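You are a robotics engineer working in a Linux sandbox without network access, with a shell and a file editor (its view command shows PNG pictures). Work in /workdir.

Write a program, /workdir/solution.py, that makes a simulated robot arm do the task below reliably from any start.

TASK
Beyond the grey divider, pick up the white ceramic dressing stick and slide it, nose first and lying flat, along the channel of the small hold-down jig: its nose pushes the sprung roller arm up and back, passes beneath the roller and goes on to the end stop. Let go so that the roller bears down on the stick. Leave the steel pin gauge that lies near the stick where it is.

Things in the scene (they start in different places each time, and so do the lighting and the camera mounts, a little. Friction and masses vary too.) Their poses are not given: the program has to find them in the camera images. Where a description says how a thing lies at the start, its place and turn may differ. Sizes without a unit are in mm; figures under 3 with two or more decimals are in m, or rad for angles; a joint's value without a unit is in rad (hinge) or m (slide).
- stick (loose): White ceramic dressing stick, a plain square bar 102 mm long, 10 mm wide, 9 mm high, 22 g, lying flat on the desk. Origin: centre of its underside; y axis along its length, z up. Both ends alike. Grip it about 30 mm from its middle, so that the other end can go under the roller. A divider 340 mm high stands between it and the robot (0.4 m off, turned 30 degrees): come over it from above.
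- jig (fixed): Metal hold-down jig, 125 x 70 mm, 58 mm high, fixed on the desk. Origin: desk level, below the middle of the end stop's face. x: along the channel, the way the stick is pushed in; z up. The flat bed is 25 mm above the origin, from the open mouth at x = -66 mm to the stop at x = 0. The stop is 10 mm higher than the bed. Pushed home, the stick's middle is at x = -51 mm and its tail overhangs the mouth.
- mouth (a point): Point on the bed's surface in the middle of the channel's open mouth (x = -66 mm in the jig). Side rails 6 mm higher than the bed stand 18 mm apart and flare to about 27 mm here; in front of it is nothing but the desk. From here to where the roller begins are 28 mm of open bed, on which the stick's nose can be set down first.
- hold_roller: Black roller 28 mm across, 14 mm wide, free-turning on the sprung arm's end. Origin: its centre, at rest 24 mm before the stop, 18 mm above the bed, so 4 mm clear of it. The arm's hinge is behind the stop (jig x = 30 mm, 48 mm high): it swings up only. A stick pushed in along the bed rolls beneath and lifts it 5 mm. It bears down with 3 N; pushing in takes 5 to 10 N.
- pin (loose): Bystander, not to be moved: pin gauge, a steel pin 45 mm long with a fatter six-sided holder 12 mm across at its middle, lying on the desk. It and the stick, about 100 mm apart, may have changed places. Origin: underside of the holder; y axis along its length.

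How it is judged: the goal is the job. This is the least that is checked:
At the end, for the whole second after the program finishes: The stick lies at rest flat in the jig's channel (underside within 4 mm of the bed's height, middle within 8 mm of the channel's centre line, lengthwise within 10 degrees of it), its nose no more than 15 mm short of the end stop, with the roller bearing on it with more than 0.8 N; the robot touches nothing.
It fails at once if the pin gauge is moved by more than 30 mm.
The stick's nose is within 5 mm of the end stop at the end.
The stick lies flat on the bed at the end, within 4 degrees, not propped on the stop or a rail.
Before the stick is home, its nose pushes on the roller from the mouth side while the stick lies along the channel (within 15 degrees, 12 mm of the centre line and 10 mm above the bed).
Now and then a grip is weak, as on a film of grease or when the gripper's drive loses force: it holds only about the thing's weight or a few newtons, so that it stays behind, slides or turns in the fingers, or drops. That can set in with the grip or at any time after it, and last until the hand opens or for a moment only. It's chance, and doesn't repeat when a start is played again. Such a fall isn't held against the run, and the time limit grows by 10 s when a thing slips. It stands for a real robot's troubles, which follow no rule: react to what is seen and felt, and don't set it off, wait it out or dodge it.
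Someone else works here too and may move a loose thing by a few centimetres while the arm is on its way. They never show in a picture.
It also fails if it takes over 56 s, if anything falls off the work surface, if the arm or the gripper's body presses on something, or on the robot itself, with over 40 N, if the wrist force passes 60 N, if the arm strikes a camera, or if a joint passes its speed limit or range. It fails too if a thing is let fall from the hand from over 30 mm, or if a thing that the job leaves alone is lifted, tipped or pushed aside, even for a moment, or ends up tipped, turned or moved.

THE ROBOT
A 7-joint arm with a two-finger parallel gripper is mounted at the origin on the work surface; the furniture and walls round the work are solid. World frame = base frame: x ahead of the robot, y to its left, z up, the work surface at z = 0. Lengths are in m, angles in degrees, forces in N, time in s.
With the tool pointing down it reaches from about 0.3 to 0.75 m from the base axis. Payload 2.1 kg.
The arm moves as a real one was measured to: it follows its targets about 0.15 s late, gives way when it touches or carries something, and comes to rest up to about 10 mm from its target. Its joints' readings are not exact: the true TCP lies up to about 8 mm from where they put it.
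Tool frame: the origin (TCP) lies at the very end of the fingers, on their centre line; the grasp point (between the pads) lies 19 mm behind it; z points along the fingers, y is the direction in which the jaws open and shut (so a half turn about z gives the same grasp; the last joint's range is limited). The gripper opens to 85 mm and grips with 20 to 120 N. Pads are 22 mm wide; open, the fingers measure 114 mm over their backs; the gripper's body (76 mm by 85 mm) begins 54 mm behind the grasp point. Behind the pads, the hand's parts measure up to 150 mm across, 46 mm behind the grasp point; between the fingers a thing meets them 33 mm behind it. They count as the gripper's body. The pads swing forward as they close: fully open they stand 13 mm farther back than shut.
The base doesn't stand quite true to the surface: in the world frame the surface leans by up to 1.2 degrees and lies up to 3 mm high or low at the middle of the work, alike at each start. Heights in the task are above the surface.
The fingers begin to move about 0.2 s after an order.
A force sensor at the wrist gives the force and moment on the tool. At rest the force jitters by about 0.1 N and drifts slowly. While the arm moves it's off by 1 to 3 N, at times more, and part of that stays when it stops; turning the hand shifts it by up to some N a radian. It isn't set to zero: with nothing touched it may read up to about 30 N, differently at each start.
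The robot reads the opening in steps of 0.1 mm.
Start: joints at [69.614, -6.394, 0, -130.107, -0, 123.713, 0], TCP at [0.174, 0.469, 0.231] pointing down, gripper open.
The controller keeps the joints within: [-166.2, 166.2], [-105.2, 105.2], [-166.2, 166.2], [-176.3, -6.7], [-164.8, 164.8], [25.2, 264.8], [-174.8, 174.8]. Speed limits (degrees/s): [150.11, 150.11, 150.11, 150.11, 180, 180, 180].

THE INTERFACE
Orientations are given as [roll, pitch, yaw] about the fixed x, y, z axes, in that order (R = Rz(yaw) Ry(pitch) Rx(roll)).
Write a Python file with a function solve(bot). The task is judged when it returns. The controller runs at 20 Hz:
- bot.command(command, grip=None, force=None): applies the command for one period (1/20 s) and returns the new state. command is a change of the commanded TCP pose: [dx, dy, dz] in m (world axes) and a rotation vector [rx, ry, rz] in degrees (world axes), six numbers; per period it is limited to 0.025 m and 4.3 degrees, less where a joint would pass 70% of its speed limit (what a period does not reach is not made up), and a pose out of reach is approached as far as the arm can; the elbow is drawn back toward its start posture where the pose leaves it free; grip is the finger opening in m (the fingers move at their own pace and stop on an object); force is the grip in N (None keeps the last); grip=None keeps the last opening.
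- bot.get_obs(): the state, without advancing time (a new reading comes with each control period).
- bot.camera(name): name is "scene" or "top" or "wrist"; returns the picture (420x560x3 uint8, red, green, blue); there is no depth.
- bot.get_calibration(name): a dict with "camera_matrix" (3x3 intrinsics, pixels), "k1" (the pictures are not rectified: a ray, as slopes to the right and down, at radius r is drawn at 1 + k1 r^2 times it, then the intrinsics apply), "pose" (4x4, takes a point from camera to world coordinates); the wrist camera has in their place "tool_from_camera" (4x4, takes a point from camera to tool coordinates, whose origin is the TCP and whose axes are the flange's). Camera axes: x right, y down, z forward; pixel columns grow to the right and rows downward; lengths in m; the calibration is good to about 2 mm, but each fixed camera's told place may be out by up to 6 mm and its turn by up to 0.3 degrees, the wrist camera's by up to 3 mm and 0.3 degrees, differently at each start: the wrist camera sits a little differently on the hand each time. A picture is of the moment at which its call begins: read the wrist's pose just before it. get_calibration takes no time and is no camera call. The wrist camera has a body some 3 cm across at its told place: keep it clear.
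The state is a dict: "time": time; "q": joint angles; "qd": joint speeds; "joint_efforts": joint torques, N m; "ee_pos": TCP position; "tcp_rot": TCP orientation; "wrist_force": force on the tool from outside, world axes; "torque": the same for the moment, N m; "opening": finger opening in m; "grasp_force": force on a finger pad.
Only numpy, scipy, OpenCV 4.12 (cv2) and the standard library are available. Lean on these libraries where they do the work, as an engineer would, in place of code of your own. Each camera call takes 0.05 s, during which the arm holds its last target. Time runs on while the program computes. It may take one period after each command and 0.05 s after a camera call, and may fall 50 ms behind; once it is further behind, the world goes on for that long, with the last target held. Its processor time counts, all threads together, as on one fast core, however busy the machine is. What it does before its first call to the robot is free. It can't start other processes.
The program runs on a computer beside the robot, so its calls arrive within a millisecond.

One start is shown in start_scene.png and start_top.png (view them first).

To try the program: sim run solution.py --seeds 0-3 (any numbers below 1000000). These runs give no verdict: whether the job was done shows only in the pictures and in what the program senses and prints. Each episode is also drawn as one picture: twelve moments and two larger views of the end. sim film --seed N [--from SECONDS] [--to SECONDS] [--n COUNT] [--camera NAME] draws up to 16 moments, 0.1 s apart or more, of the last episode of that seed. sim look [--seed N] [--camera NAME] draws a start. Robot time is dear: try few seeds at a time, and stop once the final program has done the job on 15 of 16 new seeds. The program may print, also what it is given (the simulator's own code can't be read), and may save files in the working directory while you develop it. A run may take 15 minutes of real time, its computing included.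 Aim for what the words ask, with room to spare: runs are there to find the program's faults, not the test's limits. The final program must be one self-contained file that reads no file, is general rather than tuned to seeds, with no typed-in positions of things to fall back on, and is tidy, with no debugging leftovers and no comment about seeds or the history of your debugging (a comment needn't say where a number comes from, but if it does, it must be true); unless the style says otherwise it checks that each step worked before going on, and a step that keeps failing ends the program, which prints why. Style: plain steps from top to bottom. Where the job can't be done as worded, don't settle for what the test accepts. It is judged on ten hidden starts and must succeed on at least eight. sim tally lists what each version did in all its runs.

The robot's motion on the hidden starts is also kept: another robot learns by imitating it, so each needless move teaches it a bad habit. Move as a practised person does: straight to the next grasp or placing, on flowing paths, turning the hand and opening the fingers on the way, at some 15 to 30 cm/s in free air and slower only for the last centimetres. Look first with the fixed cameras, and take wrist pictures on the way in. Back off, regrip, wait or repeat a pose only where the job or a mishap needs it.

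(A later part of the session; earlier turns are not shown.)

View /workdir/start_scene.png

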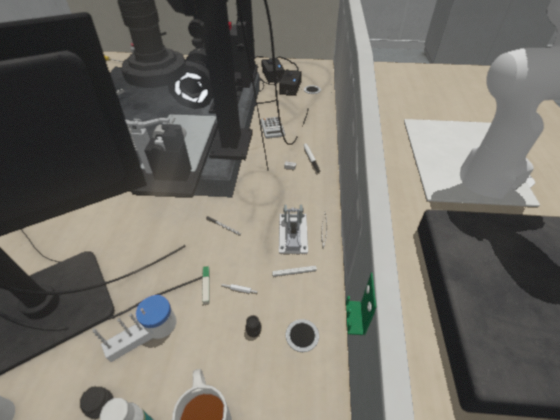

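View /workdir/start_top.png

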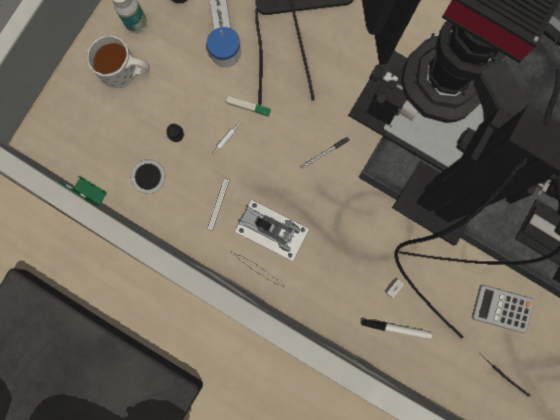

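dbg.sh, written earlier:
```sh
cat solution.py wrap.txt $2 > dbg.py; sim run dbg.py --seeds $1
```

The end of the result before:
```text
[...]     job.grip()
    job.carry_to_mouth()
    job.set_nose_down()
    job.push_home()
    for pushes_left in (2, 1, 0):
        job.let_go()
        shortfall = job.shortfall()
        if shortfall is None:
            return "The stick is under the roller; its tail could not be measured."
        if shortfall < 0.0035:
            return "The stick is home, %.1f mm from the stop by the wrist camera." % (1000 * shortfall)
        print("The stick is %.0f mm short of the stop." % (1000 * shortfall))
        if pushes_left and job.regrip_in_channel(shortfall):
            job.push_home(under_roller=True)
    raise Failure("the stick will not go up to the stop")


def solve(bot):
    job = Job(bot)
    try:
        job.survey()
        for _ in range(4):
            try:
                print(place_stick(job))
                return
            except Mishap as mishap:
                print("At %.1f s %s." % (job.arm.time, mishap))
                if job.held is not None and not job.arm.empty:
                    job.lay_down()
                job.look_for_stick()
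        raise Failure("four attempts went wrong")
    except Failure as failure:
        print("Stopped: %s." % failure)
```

View /workdir/pics/film_56_102.png

```bash
cd /workdir && sim run solution.py --seeds 104-109
```

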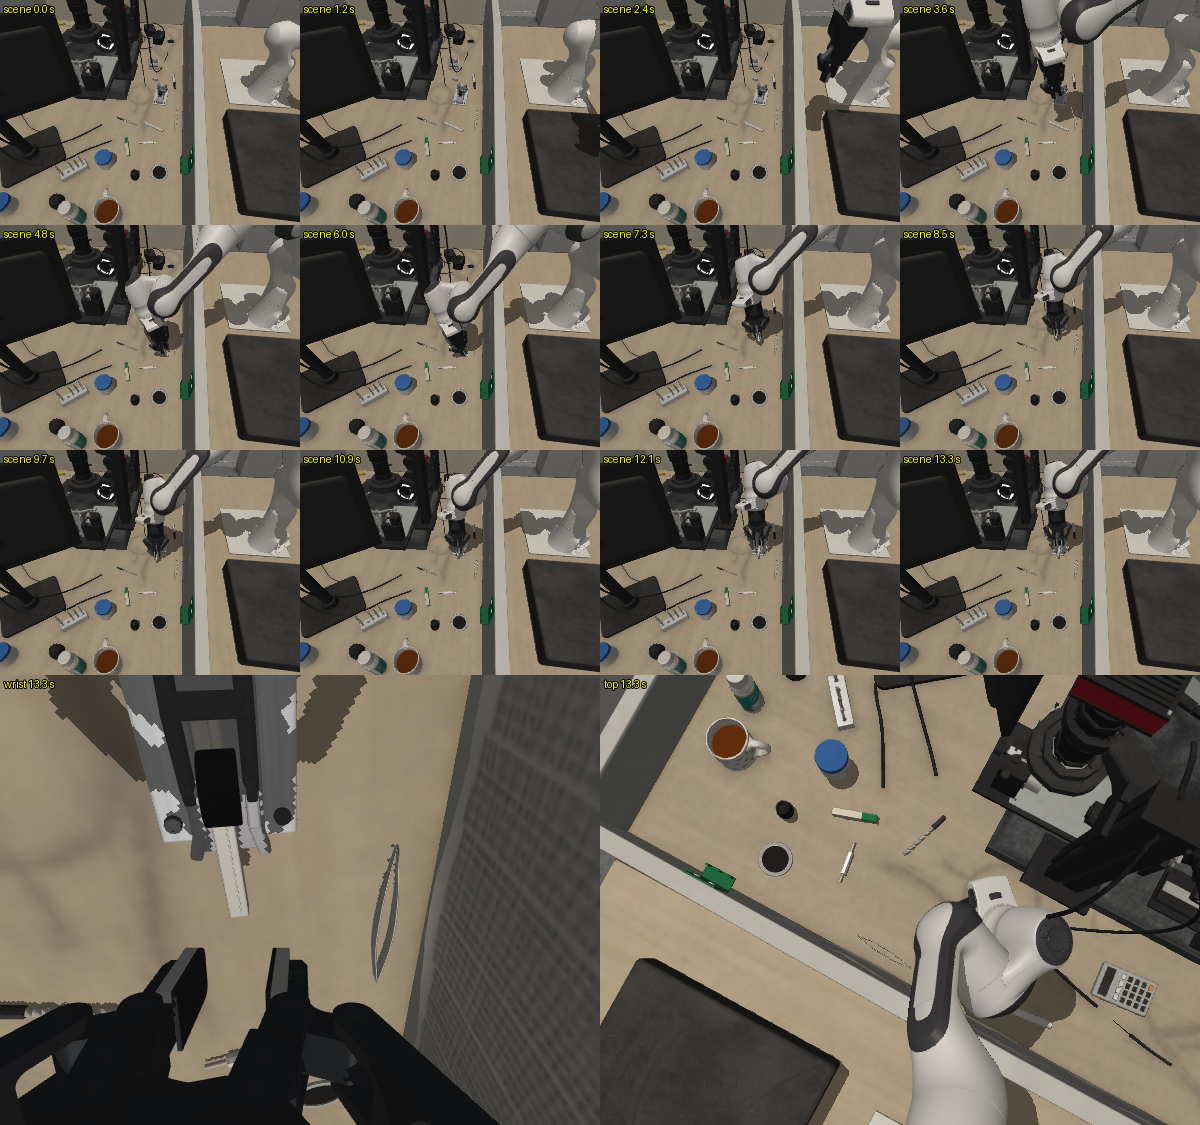

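```text
seed 104: ran (13.97 s, 0.28 s of it while the program computed)
  peaks (forces smoothed over 0.04 s; joint_speed as a share of its limit): {'wrist_N': 8.89, 'joint_speed': 0.35}
  printed:
    The stick is home, 1.1 mm from the stop by the wrist camera.
seed 105: ran (13.8 s, 0.3 s of it while the program computed)
  peaks (forces smoothed over 0.04 s; joint_speed as a share of its limit): {'wrist_N': 8.64, 'joint_speed': 0.33}; upsets: ['stick was moved 29 mm at 3.9 s']
  printed:
    The stick is home, 0.7 mm from the stop by the wrist camera.
seed 106: ran (13.82 s, 0.28 s of it while the program computed)
  peaks (forces smoothed over 0.04 s; joint_speed as a share of its limit): {'wrist_N': 9.41, 'joint_speed': 0.33}
  printed:
    The stick is under the roller; its tail could not be measured.
seed 107: ran (19.1 s, 0.35 s of it while the program computed)
  peaks (forces smoothed over 0.04 s; joint_speed as a share of its limit): {'wrist_N': 9.0, 'joint_speed': 0.34}
  printed:
    At 6.6 s the stick moved in the fingers.
    The stick is home, 0.9 mm from the stop by the wrist camera.
seed 108: ran (14.16 s, 0.31 s of it while the program computed)
  peaks (forces smoothed over 0.04 s; joint_speed as a share of its limit): {'wrist_N': 10.95, 'joint_speed': 0.37}; upsets: ['stick was moved 27 mm at 3.6 s']
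  printed:
    The stick is home, 1.3 mm from the stop by the wrist camera.
seed 109: ran (13.9 s, 0.25 s of it while the program computed)
  peaks (forces smoothed over 0.04 s; joint_speed as a share of its limit): {'wrist_N': 9.43, 'joint_speed': 0.35}
  printed:
    The stick is under the roller; its tail could not be measured.
seed 104 drawn, picture: /workdir/pics/film_62_104.png
seed 105 drawn, picture: /workdir/pics/film_62_105.png
seed 106 drawn, picture: /workdir/pics/film_62_106.png
seed 107 drawn, picture: /workdir/pics/film_62_107.png
seed 108 drawn, picture: /workdir/pics/film_62_108.png
seed 109 drawn, picture: /workdir/pics/film_62_109.png
6 run
```

View /workdir/pics/film_62_106.png

View /workdir/pics/film_62_109.png

View /workdir/pics/film_62_107.png

```bash
cd /workdir && sed -n 322,690p solution.py; cat dbg.sh; cat show.py
```

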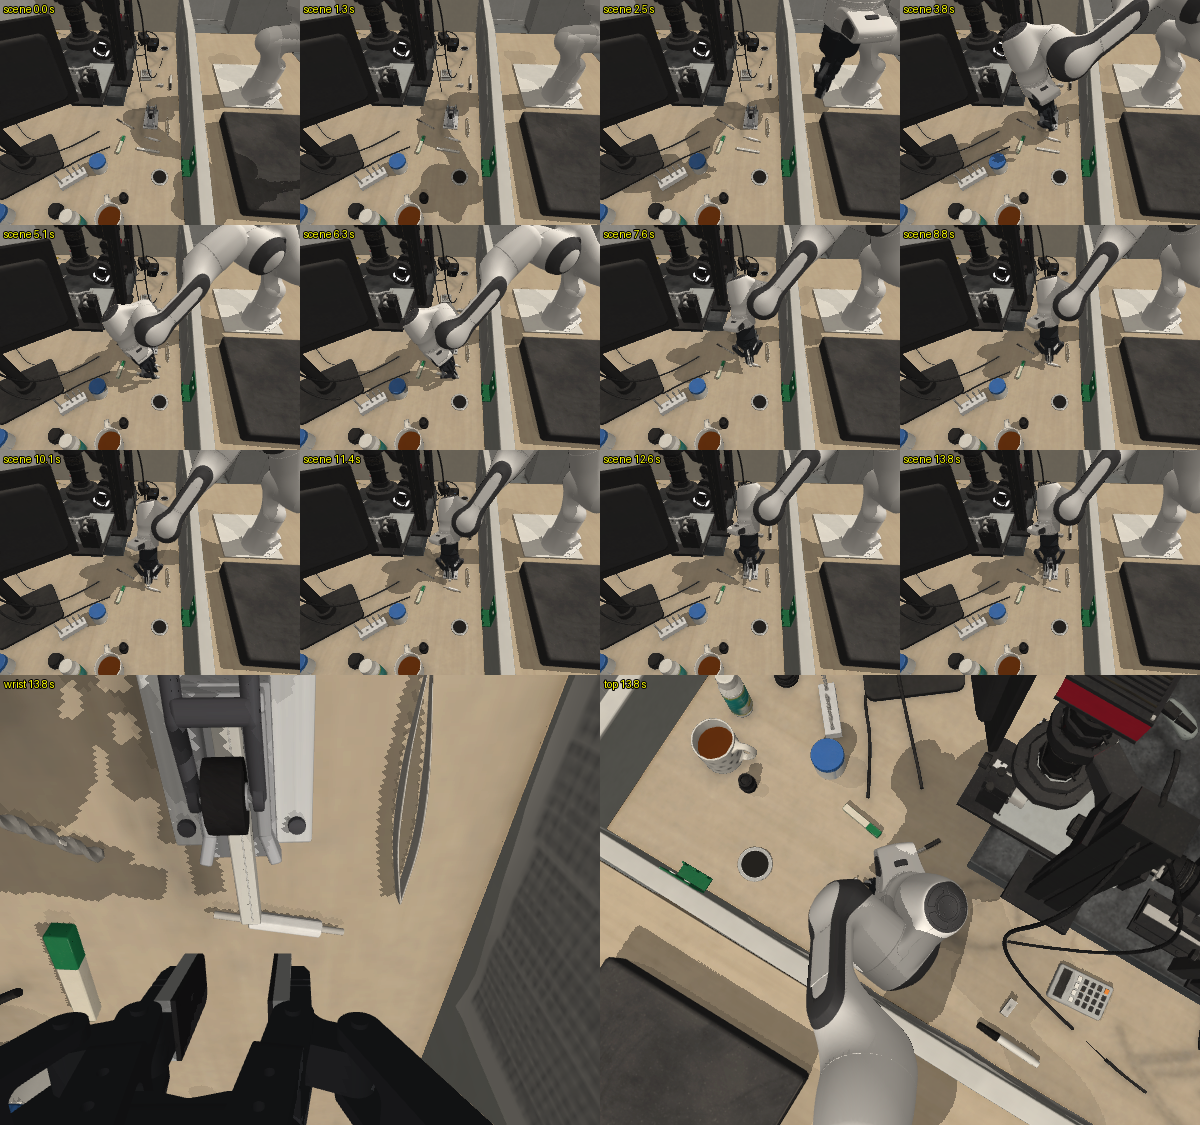

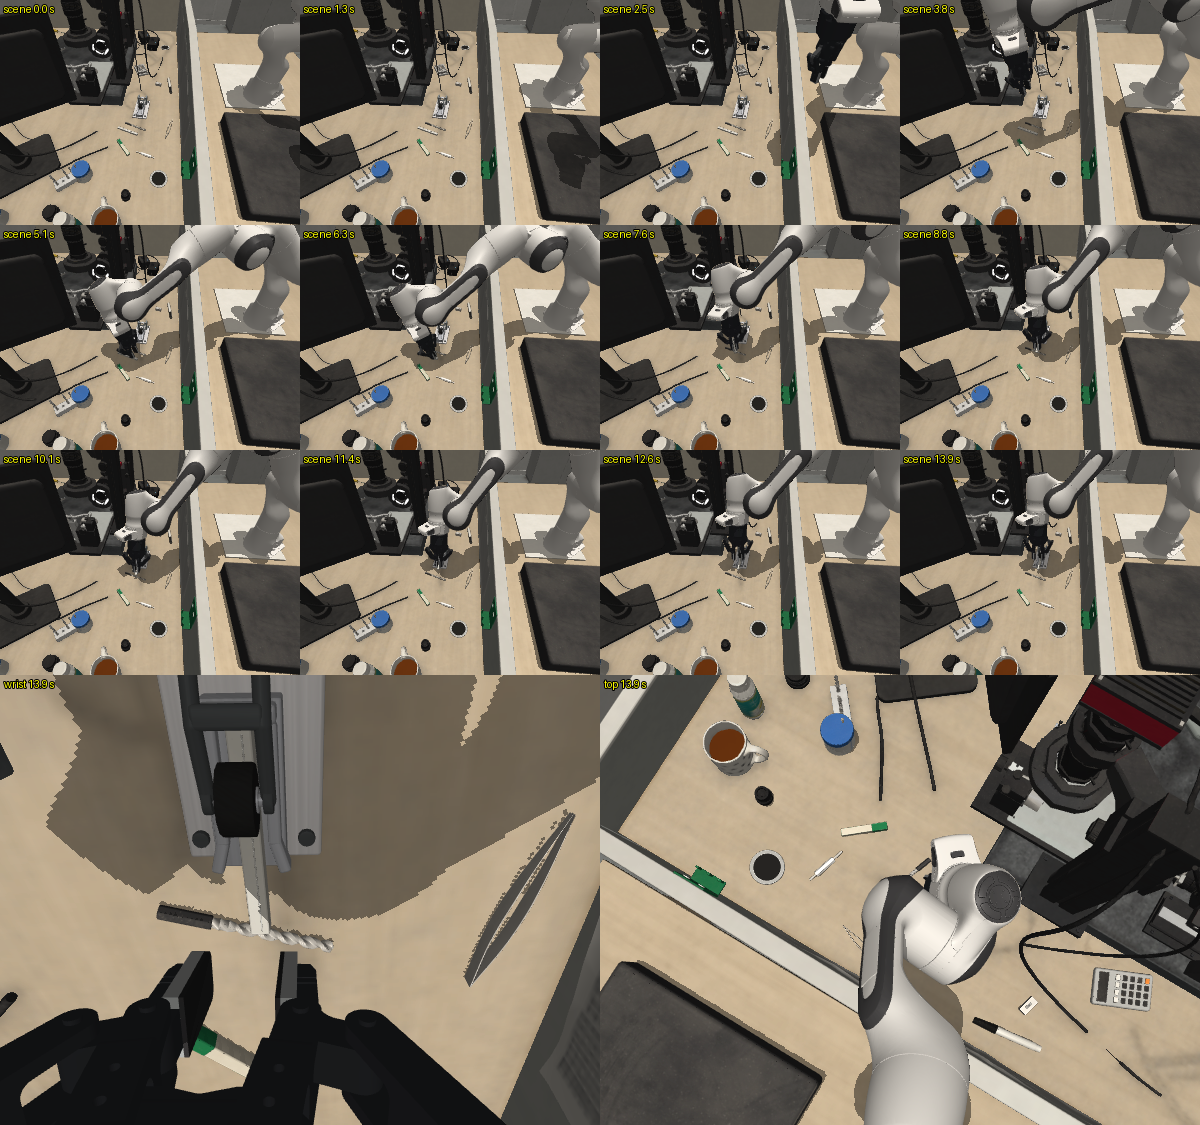

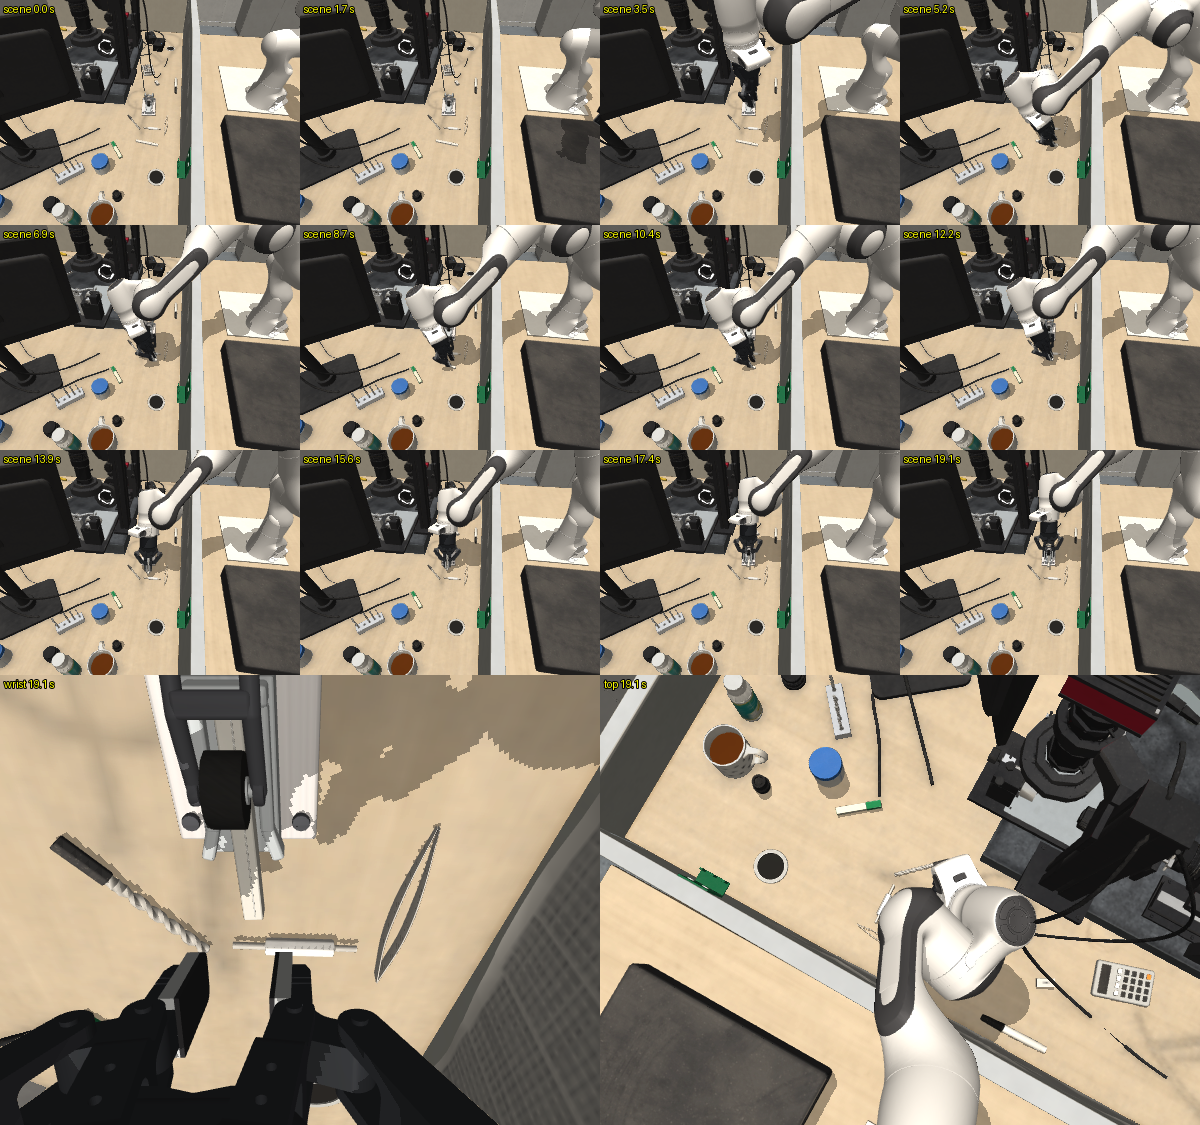

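```text

def roller_lift(view, jig):
    """How far the roller has risen, from where its black outline ends on the mouth side."""
    eye = place(np.linalg.inv(jig), view.pose[:3, 3])
    lifts = np.arange(-0.004, 0.0101, 0.00025)
    centres = np.c_[np.full_like(lifts, ROLLER[0]), 0 * lifts, ROLLER[1] + lifts]
    sight = (centres - eye)[:, ::2]
    angle = (np.arctan2(sight[:, 0], -sight[:, 1])
             - np.arcsin(ROLLER_RADIUS / np.linalg.norm(sight, axis=1)))
    rims = centres - ROLLER_RADIUS * np.c_[np.cos(angle), 0 * angle, np.sin(angle)]
    light = np.mean([view.at(view.light, place(jig, rims + (0, y, 0))) for y in (-0.002, 0, 0.002)], axis=0)
    return lifts[2:-2][np.argmax(light[4:] - light[:-4])]


# ------------------------------------------------------------------ arm model

LINKS = [frame((a, 0, 0), (twist, 0, 0)) @ frame((0, 0, d)) for a, d, twist in (
    (0, 0.333, 0), (0, 0, -90), (0, 0.316, 90), (0.0825, 0, 90), (-0.0825, 0.384, -90),
    (0, 0, 90), (0.088, 0, 90))]
FLANGE_TO_TCP = frame((0, 0, 0.2804))
START_POSTURE = np.radians([69.614, -6.394, 0, -130.107, 0, 123.713, 0])
WORK_POSTURE = np.radians([-15, 40, 10, -90, 20, 120, -110])
LAST_JOINT_RANGE = 174.8


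def rings(axis, *circles):
    """Points on circles (centre, radius) about a link's y (1) or z (2) axis."""
    angle = np.linspace(0, 2 * np.pi, 16, endpoint=False)[:, None]
    unit = np.cos(angle) * np.eye(3)[0] + np.sin(angle) * np.eye(3)[3 - axis]
    return np.vstack([np.add(centre, radius * unit) for centre, radius in circles])


def strut(z, half_width, y0, y1):
    return np.array([(x, y, z) for x in (-half_width, half_width) for y in (y0, y1)])


# Convex pieces of the elbow, forearm and wrist, each in the frame of its link (counted from 0).
PIECES = (
    (3, np.vstack([rings(2, ((0, 0, -0.055), 0.06), ((0, 0, 0.06), 0.06)),
                   rings(1, ((-0.0825, 0.08, 0), 0.057), ((-0.0825, 0.125, 0), 0.057))])),
    (4, np.vstack([rings(2, ((0, 0, -0.26), 0.056), ((0, 0, -0.205), 0.056)),
                   strut(-0.15, 0.026, 0.05, 0.09)])),
    (4, np.vstack([strut(-0.15, 0.024, 0.06, 0.095), strut(-0.03, 0.028, 0.075, 0.112)])),
    (4, rings(1, ((0, 0.02, 0), 0.047), ((0, 0.10, 0), 0.049), ((0, 0.12, 0), 0.033))),
    (5, np.vstack([rings(2, ((0, 0, -0.02), 0.046), ((0, 0, 0.035), 0.046), ((0, 0, 0.056), 0.03)),
                   rings(1, ((0.088, -0.052, 0), 0.043), ((0.088, 0.06, 0), 0.043))])),
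)
# The hand as balls (x, y, z, radius) in the last link's frame: body, guiding handle,
# camera, and the fingers' links when nearly shut.
BALLS = np.array(
    [(0, 0, z, 0.045) for z in (0.0, 0.04, 0.08, 0.11)] + [(0, 0, z, 0.04) for z in (0.14, 0.16, 0.18)]
    + [(0.05, 0.05, 0.085, 0.027), (-0.076, -0.025, 0.137, 0.02)]
    + [(0, side * y, z, 0.012) for side in (-1, 1) for y, z in (
        (0.044, 0.180), (0.055, 0.190), (0.048, 0.204), (0.041, 0.217), (0.033, 0.230), (0.012, 0.268))])


def link_frames(joints):
    """Frames of the seven links for each row of joint angles (rad)."""
    turns = np.tile(np.eye(4), (*joints.shape, 1, 1))
    turns[..., 0, 0] = turns[..., 1, 1] = np.cos(joints)
    turns[..., 1, 0], turns[..., 0, 1] = np.sin(joints), -np.sin(joints)
    links = np.moveaxis(np.array(LINKS) @ turns, 1, 0)
    return np.stack(list(itertools.accumulate(links, np.matmul)), axis=1)


def tcp_and_jacobian(joints):
    frames = link_frames(joints)
    tcp = frames[:, 6] @ FLANGE_TO_TCP
    axes, levers = frames[..., :3, 2], tcp[:, None, :3, 3] - frames[..., :3, 3]
    return tcp, np.swapaxes(np.concatenate([np.cross(axes, levers), axes], axis=2), 1, 2)


def joint_step(joints, jacobian, change, pull):
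    """The controller's joint step for a change of pose; its elbow is pulled toward the start."""
    elbow = (pull * (START_POSTURE - joints) * (0, 1, 1, 1, 1, 1, 0))[..., None]
    columns = np.swapaxes(jacobian, 1, 2)
    return (elbow + columns @ np.linalg.solve(jacobian @ columns + 1e-4 * np.eye(6),
                                              change[..., None] - jacobian @ elbow))[..., 0]


def settle(poses):
    """Joint angles at which the controller comes to rest for each pose, and which it reaches."""
    joints = np.tile(WORK_POSTURE, (len(poses), 1))
    for pull in [0.7] * 10 + [0.0] * 4:
        tcp, jacobian = tcp_and_jacobian(joints)
        error = difference(poses, tcp)
        step = joint_step(joints, jacobian, error, pull)
        joints += step / np.maximum(1, abs(step).max(1, keepdims=True) / 0.4)
    reached = ((np.linalg.norm(error, axis=1) < 0.002) & (joints[:, 3] < np.radians(-48))
               & (abs(joints[:, 6]) < np.radians(LAST_JOINT_RANGE - 10)))
    return joints, reached


def clearance(joints):
    """Least gap between the arm and the divider or the microscope, for each posture."""
    frames = np.linalg.inv(ROOM) @ link_frames(joints)
    angle = np.radians(np.arange(0, 181, 5))
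    normals = np.array([np.cos(angle), 0 * angle, np.sin(angle)])
    edge = np.where(normals[0] > 0, DIVIDER_FAR, DIVIDER_NEAR) * normals[0] + DIVIDER_TOP * normals[2]
    divider = [(DIVIDER_NEAR, -2, 0), (DIVIDER_FAR, 2, DIVIDER_TOP)]

    def placed(link, points):
        return points @ np.swapaxes(frames[:, link, :3, :3], 1, 2) + frames[:, link, None, :3, 3]

    gaps = [((placed(link, points) @ normals).min(1) - edge).max(1) for link, points in PIECES]
    centres = placed(6, BALLS[:, :3])
    for low, high in [divider, *MICROSCOPE]:
        gaps.append((np.linalg.norm(centres - np.clip(centres, low, high), axis=2) - BALLS[:, 3]).min(1))
    return np.min(gaps, axis=0)


def gaps_at(poses):
    joints, reached = settle(np.array(poses))
    return np.where(reached, clearance(joints), -1.0)


def crowding(gap):
    """Cost of a small gap: mild below 20 mm, steep below 10 mm."""
    return np.maximum(0.020 - gap, 0) * 400 + np.maximum(0.010 - gap, 0) * 4000


LEANS = np.arange(15, 34, 3.0)
ROLLS = np.arange(-14, 15, 2.0)
TURNS = np.arange(-30, 31, 5.0)


def plan_insertion(jig):
    """For each lean, the least roll that keeps the arm clear at the jig, and its cost."""
    gaps = gaps_at([grip_on(in_channel(jig, x, 0, roll), lean)
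                    for lean in LEANS for roll in ROLLS for x in (-0.056, 0)])
    gaps = gaps.reshape(len(LEANS), len(ROLLS), 2).min(2)
    costs = crowding(gaps) + 2 * abs(ROLLS) + 6 * (ROLLS != 0)
    return ROLLS[costs.argmin(1)], costs.min(1)


def opening_for(turn):
    return 0.026 + 0.0004 * abs(turn)


def squared(stick, turn):
    """Where the stick comes to lie when jaws turned against it close."""
    return stick @ frame((-GRIP_FROM_NOSE, 0, 0), (0, 0, turn)) @ frame((GRIP_FROM_NOSE, 0, 0))


def cluttered(view, stick, turn):
    """Whether the fingers or the swinging nose would meet another thing."""
    width = opening_for(turn) / 2 + 0.010
    fingers = list(itertools.product(np.arange(-0.102, -0.074, 0.004), np.linspace(-width, width, 15), [0.005]))
    body = list(itertools.product(np.arange(-0.06, 0.004, 0.004), (-0.008, 0, 0.008), [0.005]))
    points = np.vstack([place(squared(stick, turn), fingers + body), place(squared(stick, turn / 2), body)])
    beside = abs(place(np.linalg.inv(stick), points)[:, 1]) > 0.012
    return np.sum(beside & (view.at(view.grey, points) > 0.6)) > 2


def plan_grasp(view, stick, insertion):
    """Choose the nose, the lean, and a turn of the jaws against the stick (closing squares
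    it) that suit both the grasp and the insertion. Returns stick, lean, turn and roll."""
    rolls, insertion_costs = insertion
    jaws = [(end, turn, 0.3 * abs(turn) + 25 * cluttered(view, end, turn))
            for end in (stick, other_end(stick)) if -165 < heading(end) < 45 for turn in TURNS]
    options = [(end, i, turn, cost) for end, turn, cost in jaws for i in range(len(LEANS))]
    gaps = gaps_at([grip_on(end, LEANS[i], turn) for end, i, turn, _ in options])
    costs = crowding(gaps) + [cost + insertion_costs[i] + 0.05 * abs(LEANS[i] - 24) for _, i, _, cost in options]
    if gaps[costs.argmin()] < -0.008:
        raise Failure("the arm cannot reach the stick without pressing on the divider")
    end, i, turn, _ = options[costs.argmin()]
    return end, LEANS[i], turn, rolls[i]


# ------------------------------------------------------------------ motion

PERIOD = 0.05
ELBOW_PULL = 0.031  # per period
# The arm as springs at the hand and at the joints, with dry friction (N m) in each joint.
HAND_STIFFNESS = np.diag([750, 750, 750, 15, 15, 15])
JOINT_STIFFNESS = np.diag([40, 30, 50, 25, 35, 25, 10])
FRICTION = np.array([0.45, 1.0, 1.7, 0.45, 0.9, 1.3, 0.35])


class Arm:
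    """Steers the hand, correcting for the joints' friction with the measured pose."""

    def __init__(self, bot):
        self.bot, self.state = bot, bot.get_obs()
        self.sent = self.eased = self.expected = self.pose
        self.stance = stance_of(self.pose)
        self.trim, self.error, self.speed = np.zeros(6), np.zeros(6), 0.0
        self.drag = np.zeros(7)
        self.opening, self.squeeze = None, None
        self.stepped = self.looked = self.time
        self.idle_force = self.force

    @property
    def time(self):
        return self.state["time"]

    @property
    def pose(self):
        return frame(self.state["ee_pos"], self.state["tcp_rot"])

    @property
    def force(self):
        return np.array(self.state["wrist_force"])

    @property
    def empty(self):
        return self.state["opening"] < 0.004

    def friction_lead(self, change):
        """How far ahead to aim so that the joints' friction does not hold the hand back."""
        joints = np.radians(self.state["q"])[None]
        jacobian = tcp_and_jacobian(joints)[1]
        travel = joint_step(joints, jacobian, change[None], ELBOW_PULL)[0]
        self.drag = np.clip(self.drag + np.degrees(travel) / 0.6, -1, 1)
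        stiffness = jacobian[0].T @ HAND_STIFFNESS @ jacobian[0] + JOINT_STIFFNESS
        return jacobian[0] @ np.linalg.solve(stiffness, FRICTION * self.drag)

    def step(self, stance=None):
        """Command a stance (or keep the last) for one period."""
        self.state = self.bot.get_obs()
        elapsed, self.stepped = max(self.time - self.stepped, PERIOD), self.time
        share = 1 - 0.6 ** (elapsed / PERIOD)  # two such lags in a row stand for the arm's own
        self.eased = shifted(self.eased, share * difference(pose_of(self.stance), self.eased))
        self.expected = shifted(self.expected, share * difference(self.eased, self.expected))
        error = difference(self.expected, self.pose)
        if np.linalg.norm(error[:3]) > 0.03:
            raise Failure("the arm is held back by something")
        if np.linalg.norm(self.force - self.idle_force) > 30:
            raise Failure("the hand has run into something")
        rate, self.error = (error - self.error) / elapsed, error
        self.trim = limited(self.trim + 2.8 * min(elapsed, 0.1) * error, 0.015, 3)
        before, self.stance = self.stance, self.stance if stance is None else stance
        lead = self.friction_lead(difference(pose_of(self.stance), pose_of(before)))
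        goal = shifted(pose_of(self.stance), lead + self.trim + limited(0.15 * error + 0.05 * rate, 0.005, 1))
        change = limited(difference(goal, self.sent), 0.0245, 4.2)
        self.sent = shifted(self.sent, change)
        self.state = self.bot.command(np.r_[change[:3], np.degrees(change[3:])],
                                      grip=self.opening, force=self.squeeze)

    def rest(self, offset=(0, 0, 0)):
        """Stop pushing on: aim at where the hand is."""
        self.stance = np.r_[self.state["ee_pos"] + offset, self.stance[3:]]
        self.eased = self.expected = pose_of(self.stance)
        self.error, self.speed = difference(self.expected, self.pose), 0.0

    def view(self, name="wrist"):
        """Take a picture; returns it with the hand's pose at that moment."""
        self.state = self.bot.get_obs()
        hand, self.looked = self.pose, self.time
        image, calibration = self.bot.camera(name), self.bot.get_calibration(name)
        pose = hand @ calibration["tool_from_camera"] if name == "wrist" else calibration["pose"]
        return View(image, calibration, pose), hand

    def follow(self, route, speed, end_speed=0.02):
        """Flow along a spline from here through route(), which may change on the way.
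        Yields the length still to go after each period."""
        points = np.vstack([self.stance, route()])
        degree = min(3, len(points) - 1)
        knots = np.r_[[0] * degree, np.linspace(0, 1, len(points) - degree + 1), [1] * degree]
        marks = np.linspace(0, 1, 200)
        basis = BSpline(knots, np.eye(len(points)), degree)
        weights, scale = basis(marks), np.r_[1, 1, 1, [0.0035] * 3]
        progress, last = 0.0, self.time - PERIOD
        while progress < 1:
            pending = route() - points[1:]
            points[1:] += pending * min(0.4, 0.006 / (np.linalg.norm(pending * scale, axis=1).max() + 1e-9))
            lengths = np.r_[0, np.cumsum(np.linalg.norm(np.diff(weights @ points, axis=0) * scale, axis=1))]
            done = np.interp(progress, marks, lengths)
            now = self.bot.get_obs()["time"]
            elapsed, last = np.clip(now - last, PERIOD, 2 * PERIOD), now
            braking = np.sqrt(end_speed ** 2 + 2 * 0.2 * max(lengths[-1] - done - 0.004, 0))
            self.speed = min(speed, self.speed + 0.5 * elapsed, braking)
            done += self.speed * elapsed
            progress = 1 if done >= lengths[-1] else np.interp(done, lengths, marks)
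            self.step(basis(progress) @ points)
            yield lengths[-1] - done

    def move(self, stances, speed):
        for _ in self.follow(lambda: stances, speed):
            pass

    def toward(self, stance, length):
        """One period straight toward a stance, by at most `length`."""
        change = stance - self.stance
        self.step(self.stance + change / max(1, np.linalg.norm(change[:3]) / length))


def in_room(stance):
    return place(np.linalg.inv(ROOM), stance[:3])


def route_over_divider(start, grasp):
    """Up, across the divider with the hand upright, and down, leaning as it sinks."""
    (x0, y0, _), (x1, y1, _) = in_room(start), in_room(grasp)
    behind = max(x1 + 0.02, 0.535)
    turn, lean = grasp[HEADING] - start[HEADING], grasp[LEAN]
    y = min(y1, 0.40)
    rows = ((x0 + 0.15, 0.8 * y0 + 0.2 * y, 0.34, 0.2, 0), (0.30, 0.4 * y0 + 0.6 * y, 0.39, 0.55, 0),
            (behind, y, 0.41, 0.85, 0), (behind, y, 0.22, 1, 0.4))
    return [np.r_[place(ROOM, (x, y, z)), start[HEADING] + turned * turn, 0, leant * lean]
            for x, y, z, turned, leant in rows]


def route_down(grasp):
    return [raised(grasp, 0.075), raised(grasp, 0.014)]


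def route_to_mouth(start, held, jig, roll, hover):
    """Lift, swing the nose round low over the desk and bring it in from in front of the mouth."""
    beside_jig = place(np.linalg.inv(jig), (pose_of(start) @ held)[:3, 3])[0] > -0.05
    front, end = (stance_of(in_channel(jig, x, above, roll) @ np.linalg.inv(held))
                  for x, above in ((hover[0] - 0.012, hover[1] + 0.012), hover))
    lifted = raised(start, 0.09 if beside_jig else 0.05)
    middle = (lifted + front) / 2
    middle[2] = max(lifted[2], front[2])
    # Near the microscope, finish turning early so as not to lean toward it.
    middle[HEADING] += np.interp(in_room(front)[0], (0.58, 0.65), (0, 0.4)) * (front - lifted)[HEADING]
    return [lifted, middle, front, end]


# ------------------------------------------------------------------ steps

HOVER_HEIGHT = 0.013
LOOK_INTERVAL = 0.28


class Job:
    """The steps of the job and what is known of the things."""

    def __init__(self, bot):
        self.arm = Arm(bot)
        self.top = None                          # the top camera's picture of the start
        self.stick = self.jig = None             # poses in the world
        self.desk = DESK_HEIGHT                  # as the wrist camera measures it
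        self.held = self.first_held = None       # the stick's pose in the hand: now, and when gripped
        self.insertion = None                    # roll and cost for each lean
        self.lean = self.turn = self.roll = self.entry = None
        self.unloaded = None                     # wrist force before touching the jig
        self.carried_through = []
        self.weak_periods, self.fallen = 0, False

    # ---- looking

    def survey(self):
        """Find the stick and the jig with the top camera, and plan the hand's posture."""
        self.top, _ = self.arm.view("top")
        self.top.pose = frame(-camera_offset(self.top)) @ self.top.pose
        self.stick, self.jig = find_stick(self.top, *WORK_AREA, darkest=-0.2), find_jig(self.top)
        if self.stick is None or self.jig is None:
            raise Failure("the %s is not to be seen" % ("stick" if self.stick is None else "jig"))
        self.insertion = plan_insertion(self.jig)
        self.plan(self.top)

    def plan(self, view):
        self.stick, self.lean, self.turn, self.roll = plan_grasp(view, self.stick, self.insertion)
        # Where the nose is set down: farther in with a small lean, or the camera would miss the jig.
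        self.entry = np.interp(self.lean, (15, 24), (-0.050, -0.056))

    def track_stick(self, view):
        """Refine the lying stick's pose; search and plan anew if it has been moved.
        Once it has fallen, its nose may lie propped on something."""
        spread = (0.02, 0.02, 0.005, 0.01, 12 if self.fallen else 0.01, 10)
        seen, along, across = fit_stick(view, self.stick, STICK_LENGTH, spread, 0.018)
        propped = seen[2, 0] > np.sin(np.radians(5))
        if not propped and (self.fallen or across < 12):  # height shows only with both ends in view
            height = seen[2, 3] if across >= 12 else self.desk
            guess = frame((*seen[:2, 3], height), (0, 0, heading(seen)))
            spread = (0.02, 0.02, 0.005 if across >= 12 else 1e-4, 0.01, 0.01, 10)
            seen, along, across = fit_stick(view, guess, STICK_LENGTH, spread, 0.006)
cat solution.py wrap.txt $2 > dbg.py; sim run dbg.py --seeds $1
import sys,pickle
from solution import *
import lib
np.set_printoptions(precision=1,suppress=True,linewidth=200)
r=pickle.load(open(sys.argv[1],'rb'));log=r['log'];t0=float(sys.argv[2]) if len(sys.argv)>2 else 0;t1=float(sys.argv[3]) if len(sys.argv)>3 else 99
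log=[l for l in log if t0<=l[0]['time']<=t1]
t=np.array([l[0]['time'] for l in log]);P=np.array([frame(l[0]['ee_pos'],l[0]['tcp_rot']) for l in log]);J=r['jig']
E=np.array([l[3] for l in log]);F=(np.array([l[0]['wrist_force'] for l in log])-r['log'][0][0]['wrist_force'])@J[:3,:3]
v=np.r_[0,np.linalg.norm(np.diff(P[:,:3,3],axis=0),axis=1)/np.diff(t)]
lib.plot([('speed',t,[v]),('z',t,[P[:,2,3]*1000]),('err mm',t,(E[:,:3]@J[:3,:3]).T*1000),('err deg',t,np.degrees(E[:,3:]@J[:3,:3]).T),('trim',t,(np.array([l[2][:3] for l in log])@J[:3,:3]).T*1000),('F',t,F.T),('open, gf',t,[[l[0]['opening']*1000 for l in log],[l[0]['grasp_force'] for l in log]]),('clear',t,[np.minimum(clearance(np.radians([l[0]['q'] for l in log])),.06)*1000])],'m2.png',H=140)
ims=[]
for k,(n,o,im,cal) in enumerate(r['pics']):
    if not t0<=o['time']<=t1 or (k==0):continue
    im=im.copy();y=15;cv2.putText(im,'%.2f'%o['time'],(5,y),0,.6,(255,255,0),2)
    for kk,boxes,guess,(pose,al,ac),vp in r['fits']:
        if kk!=k:continue
        v=View(im,cal,vp);pts=outline(boxes,place(np.linalg.inv(pose),vp[:3,3]))[0]
        for u in v.project(place(pose,pts)): cv2.circle(im,tuple(np.int32(np.rint(u))),1,(255,0,0) if len(boxes)==1 else (0,90,255),-1)
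        print('%.2f'%o['time'],'stick' if len(boxes)==1 else 'jig  ',pose[:3,3]*1000,Rotation.from_matrix(pose[:3,:3]).as_euler('xyz',degrees=True),al,ac,'d',(np.linalg.inv(guess)@pose)[:3,3]*1000)
    ims.append(im)
if ims:
  g=lib.grid(ims,4 if len(ims)<=16 else 5);f=min(1,1900/g.shape[1]);lib.save('m.png',cv2.resize(g,None,fx=f,fy=f,interpolation=cv2.INTER_AREA))
```

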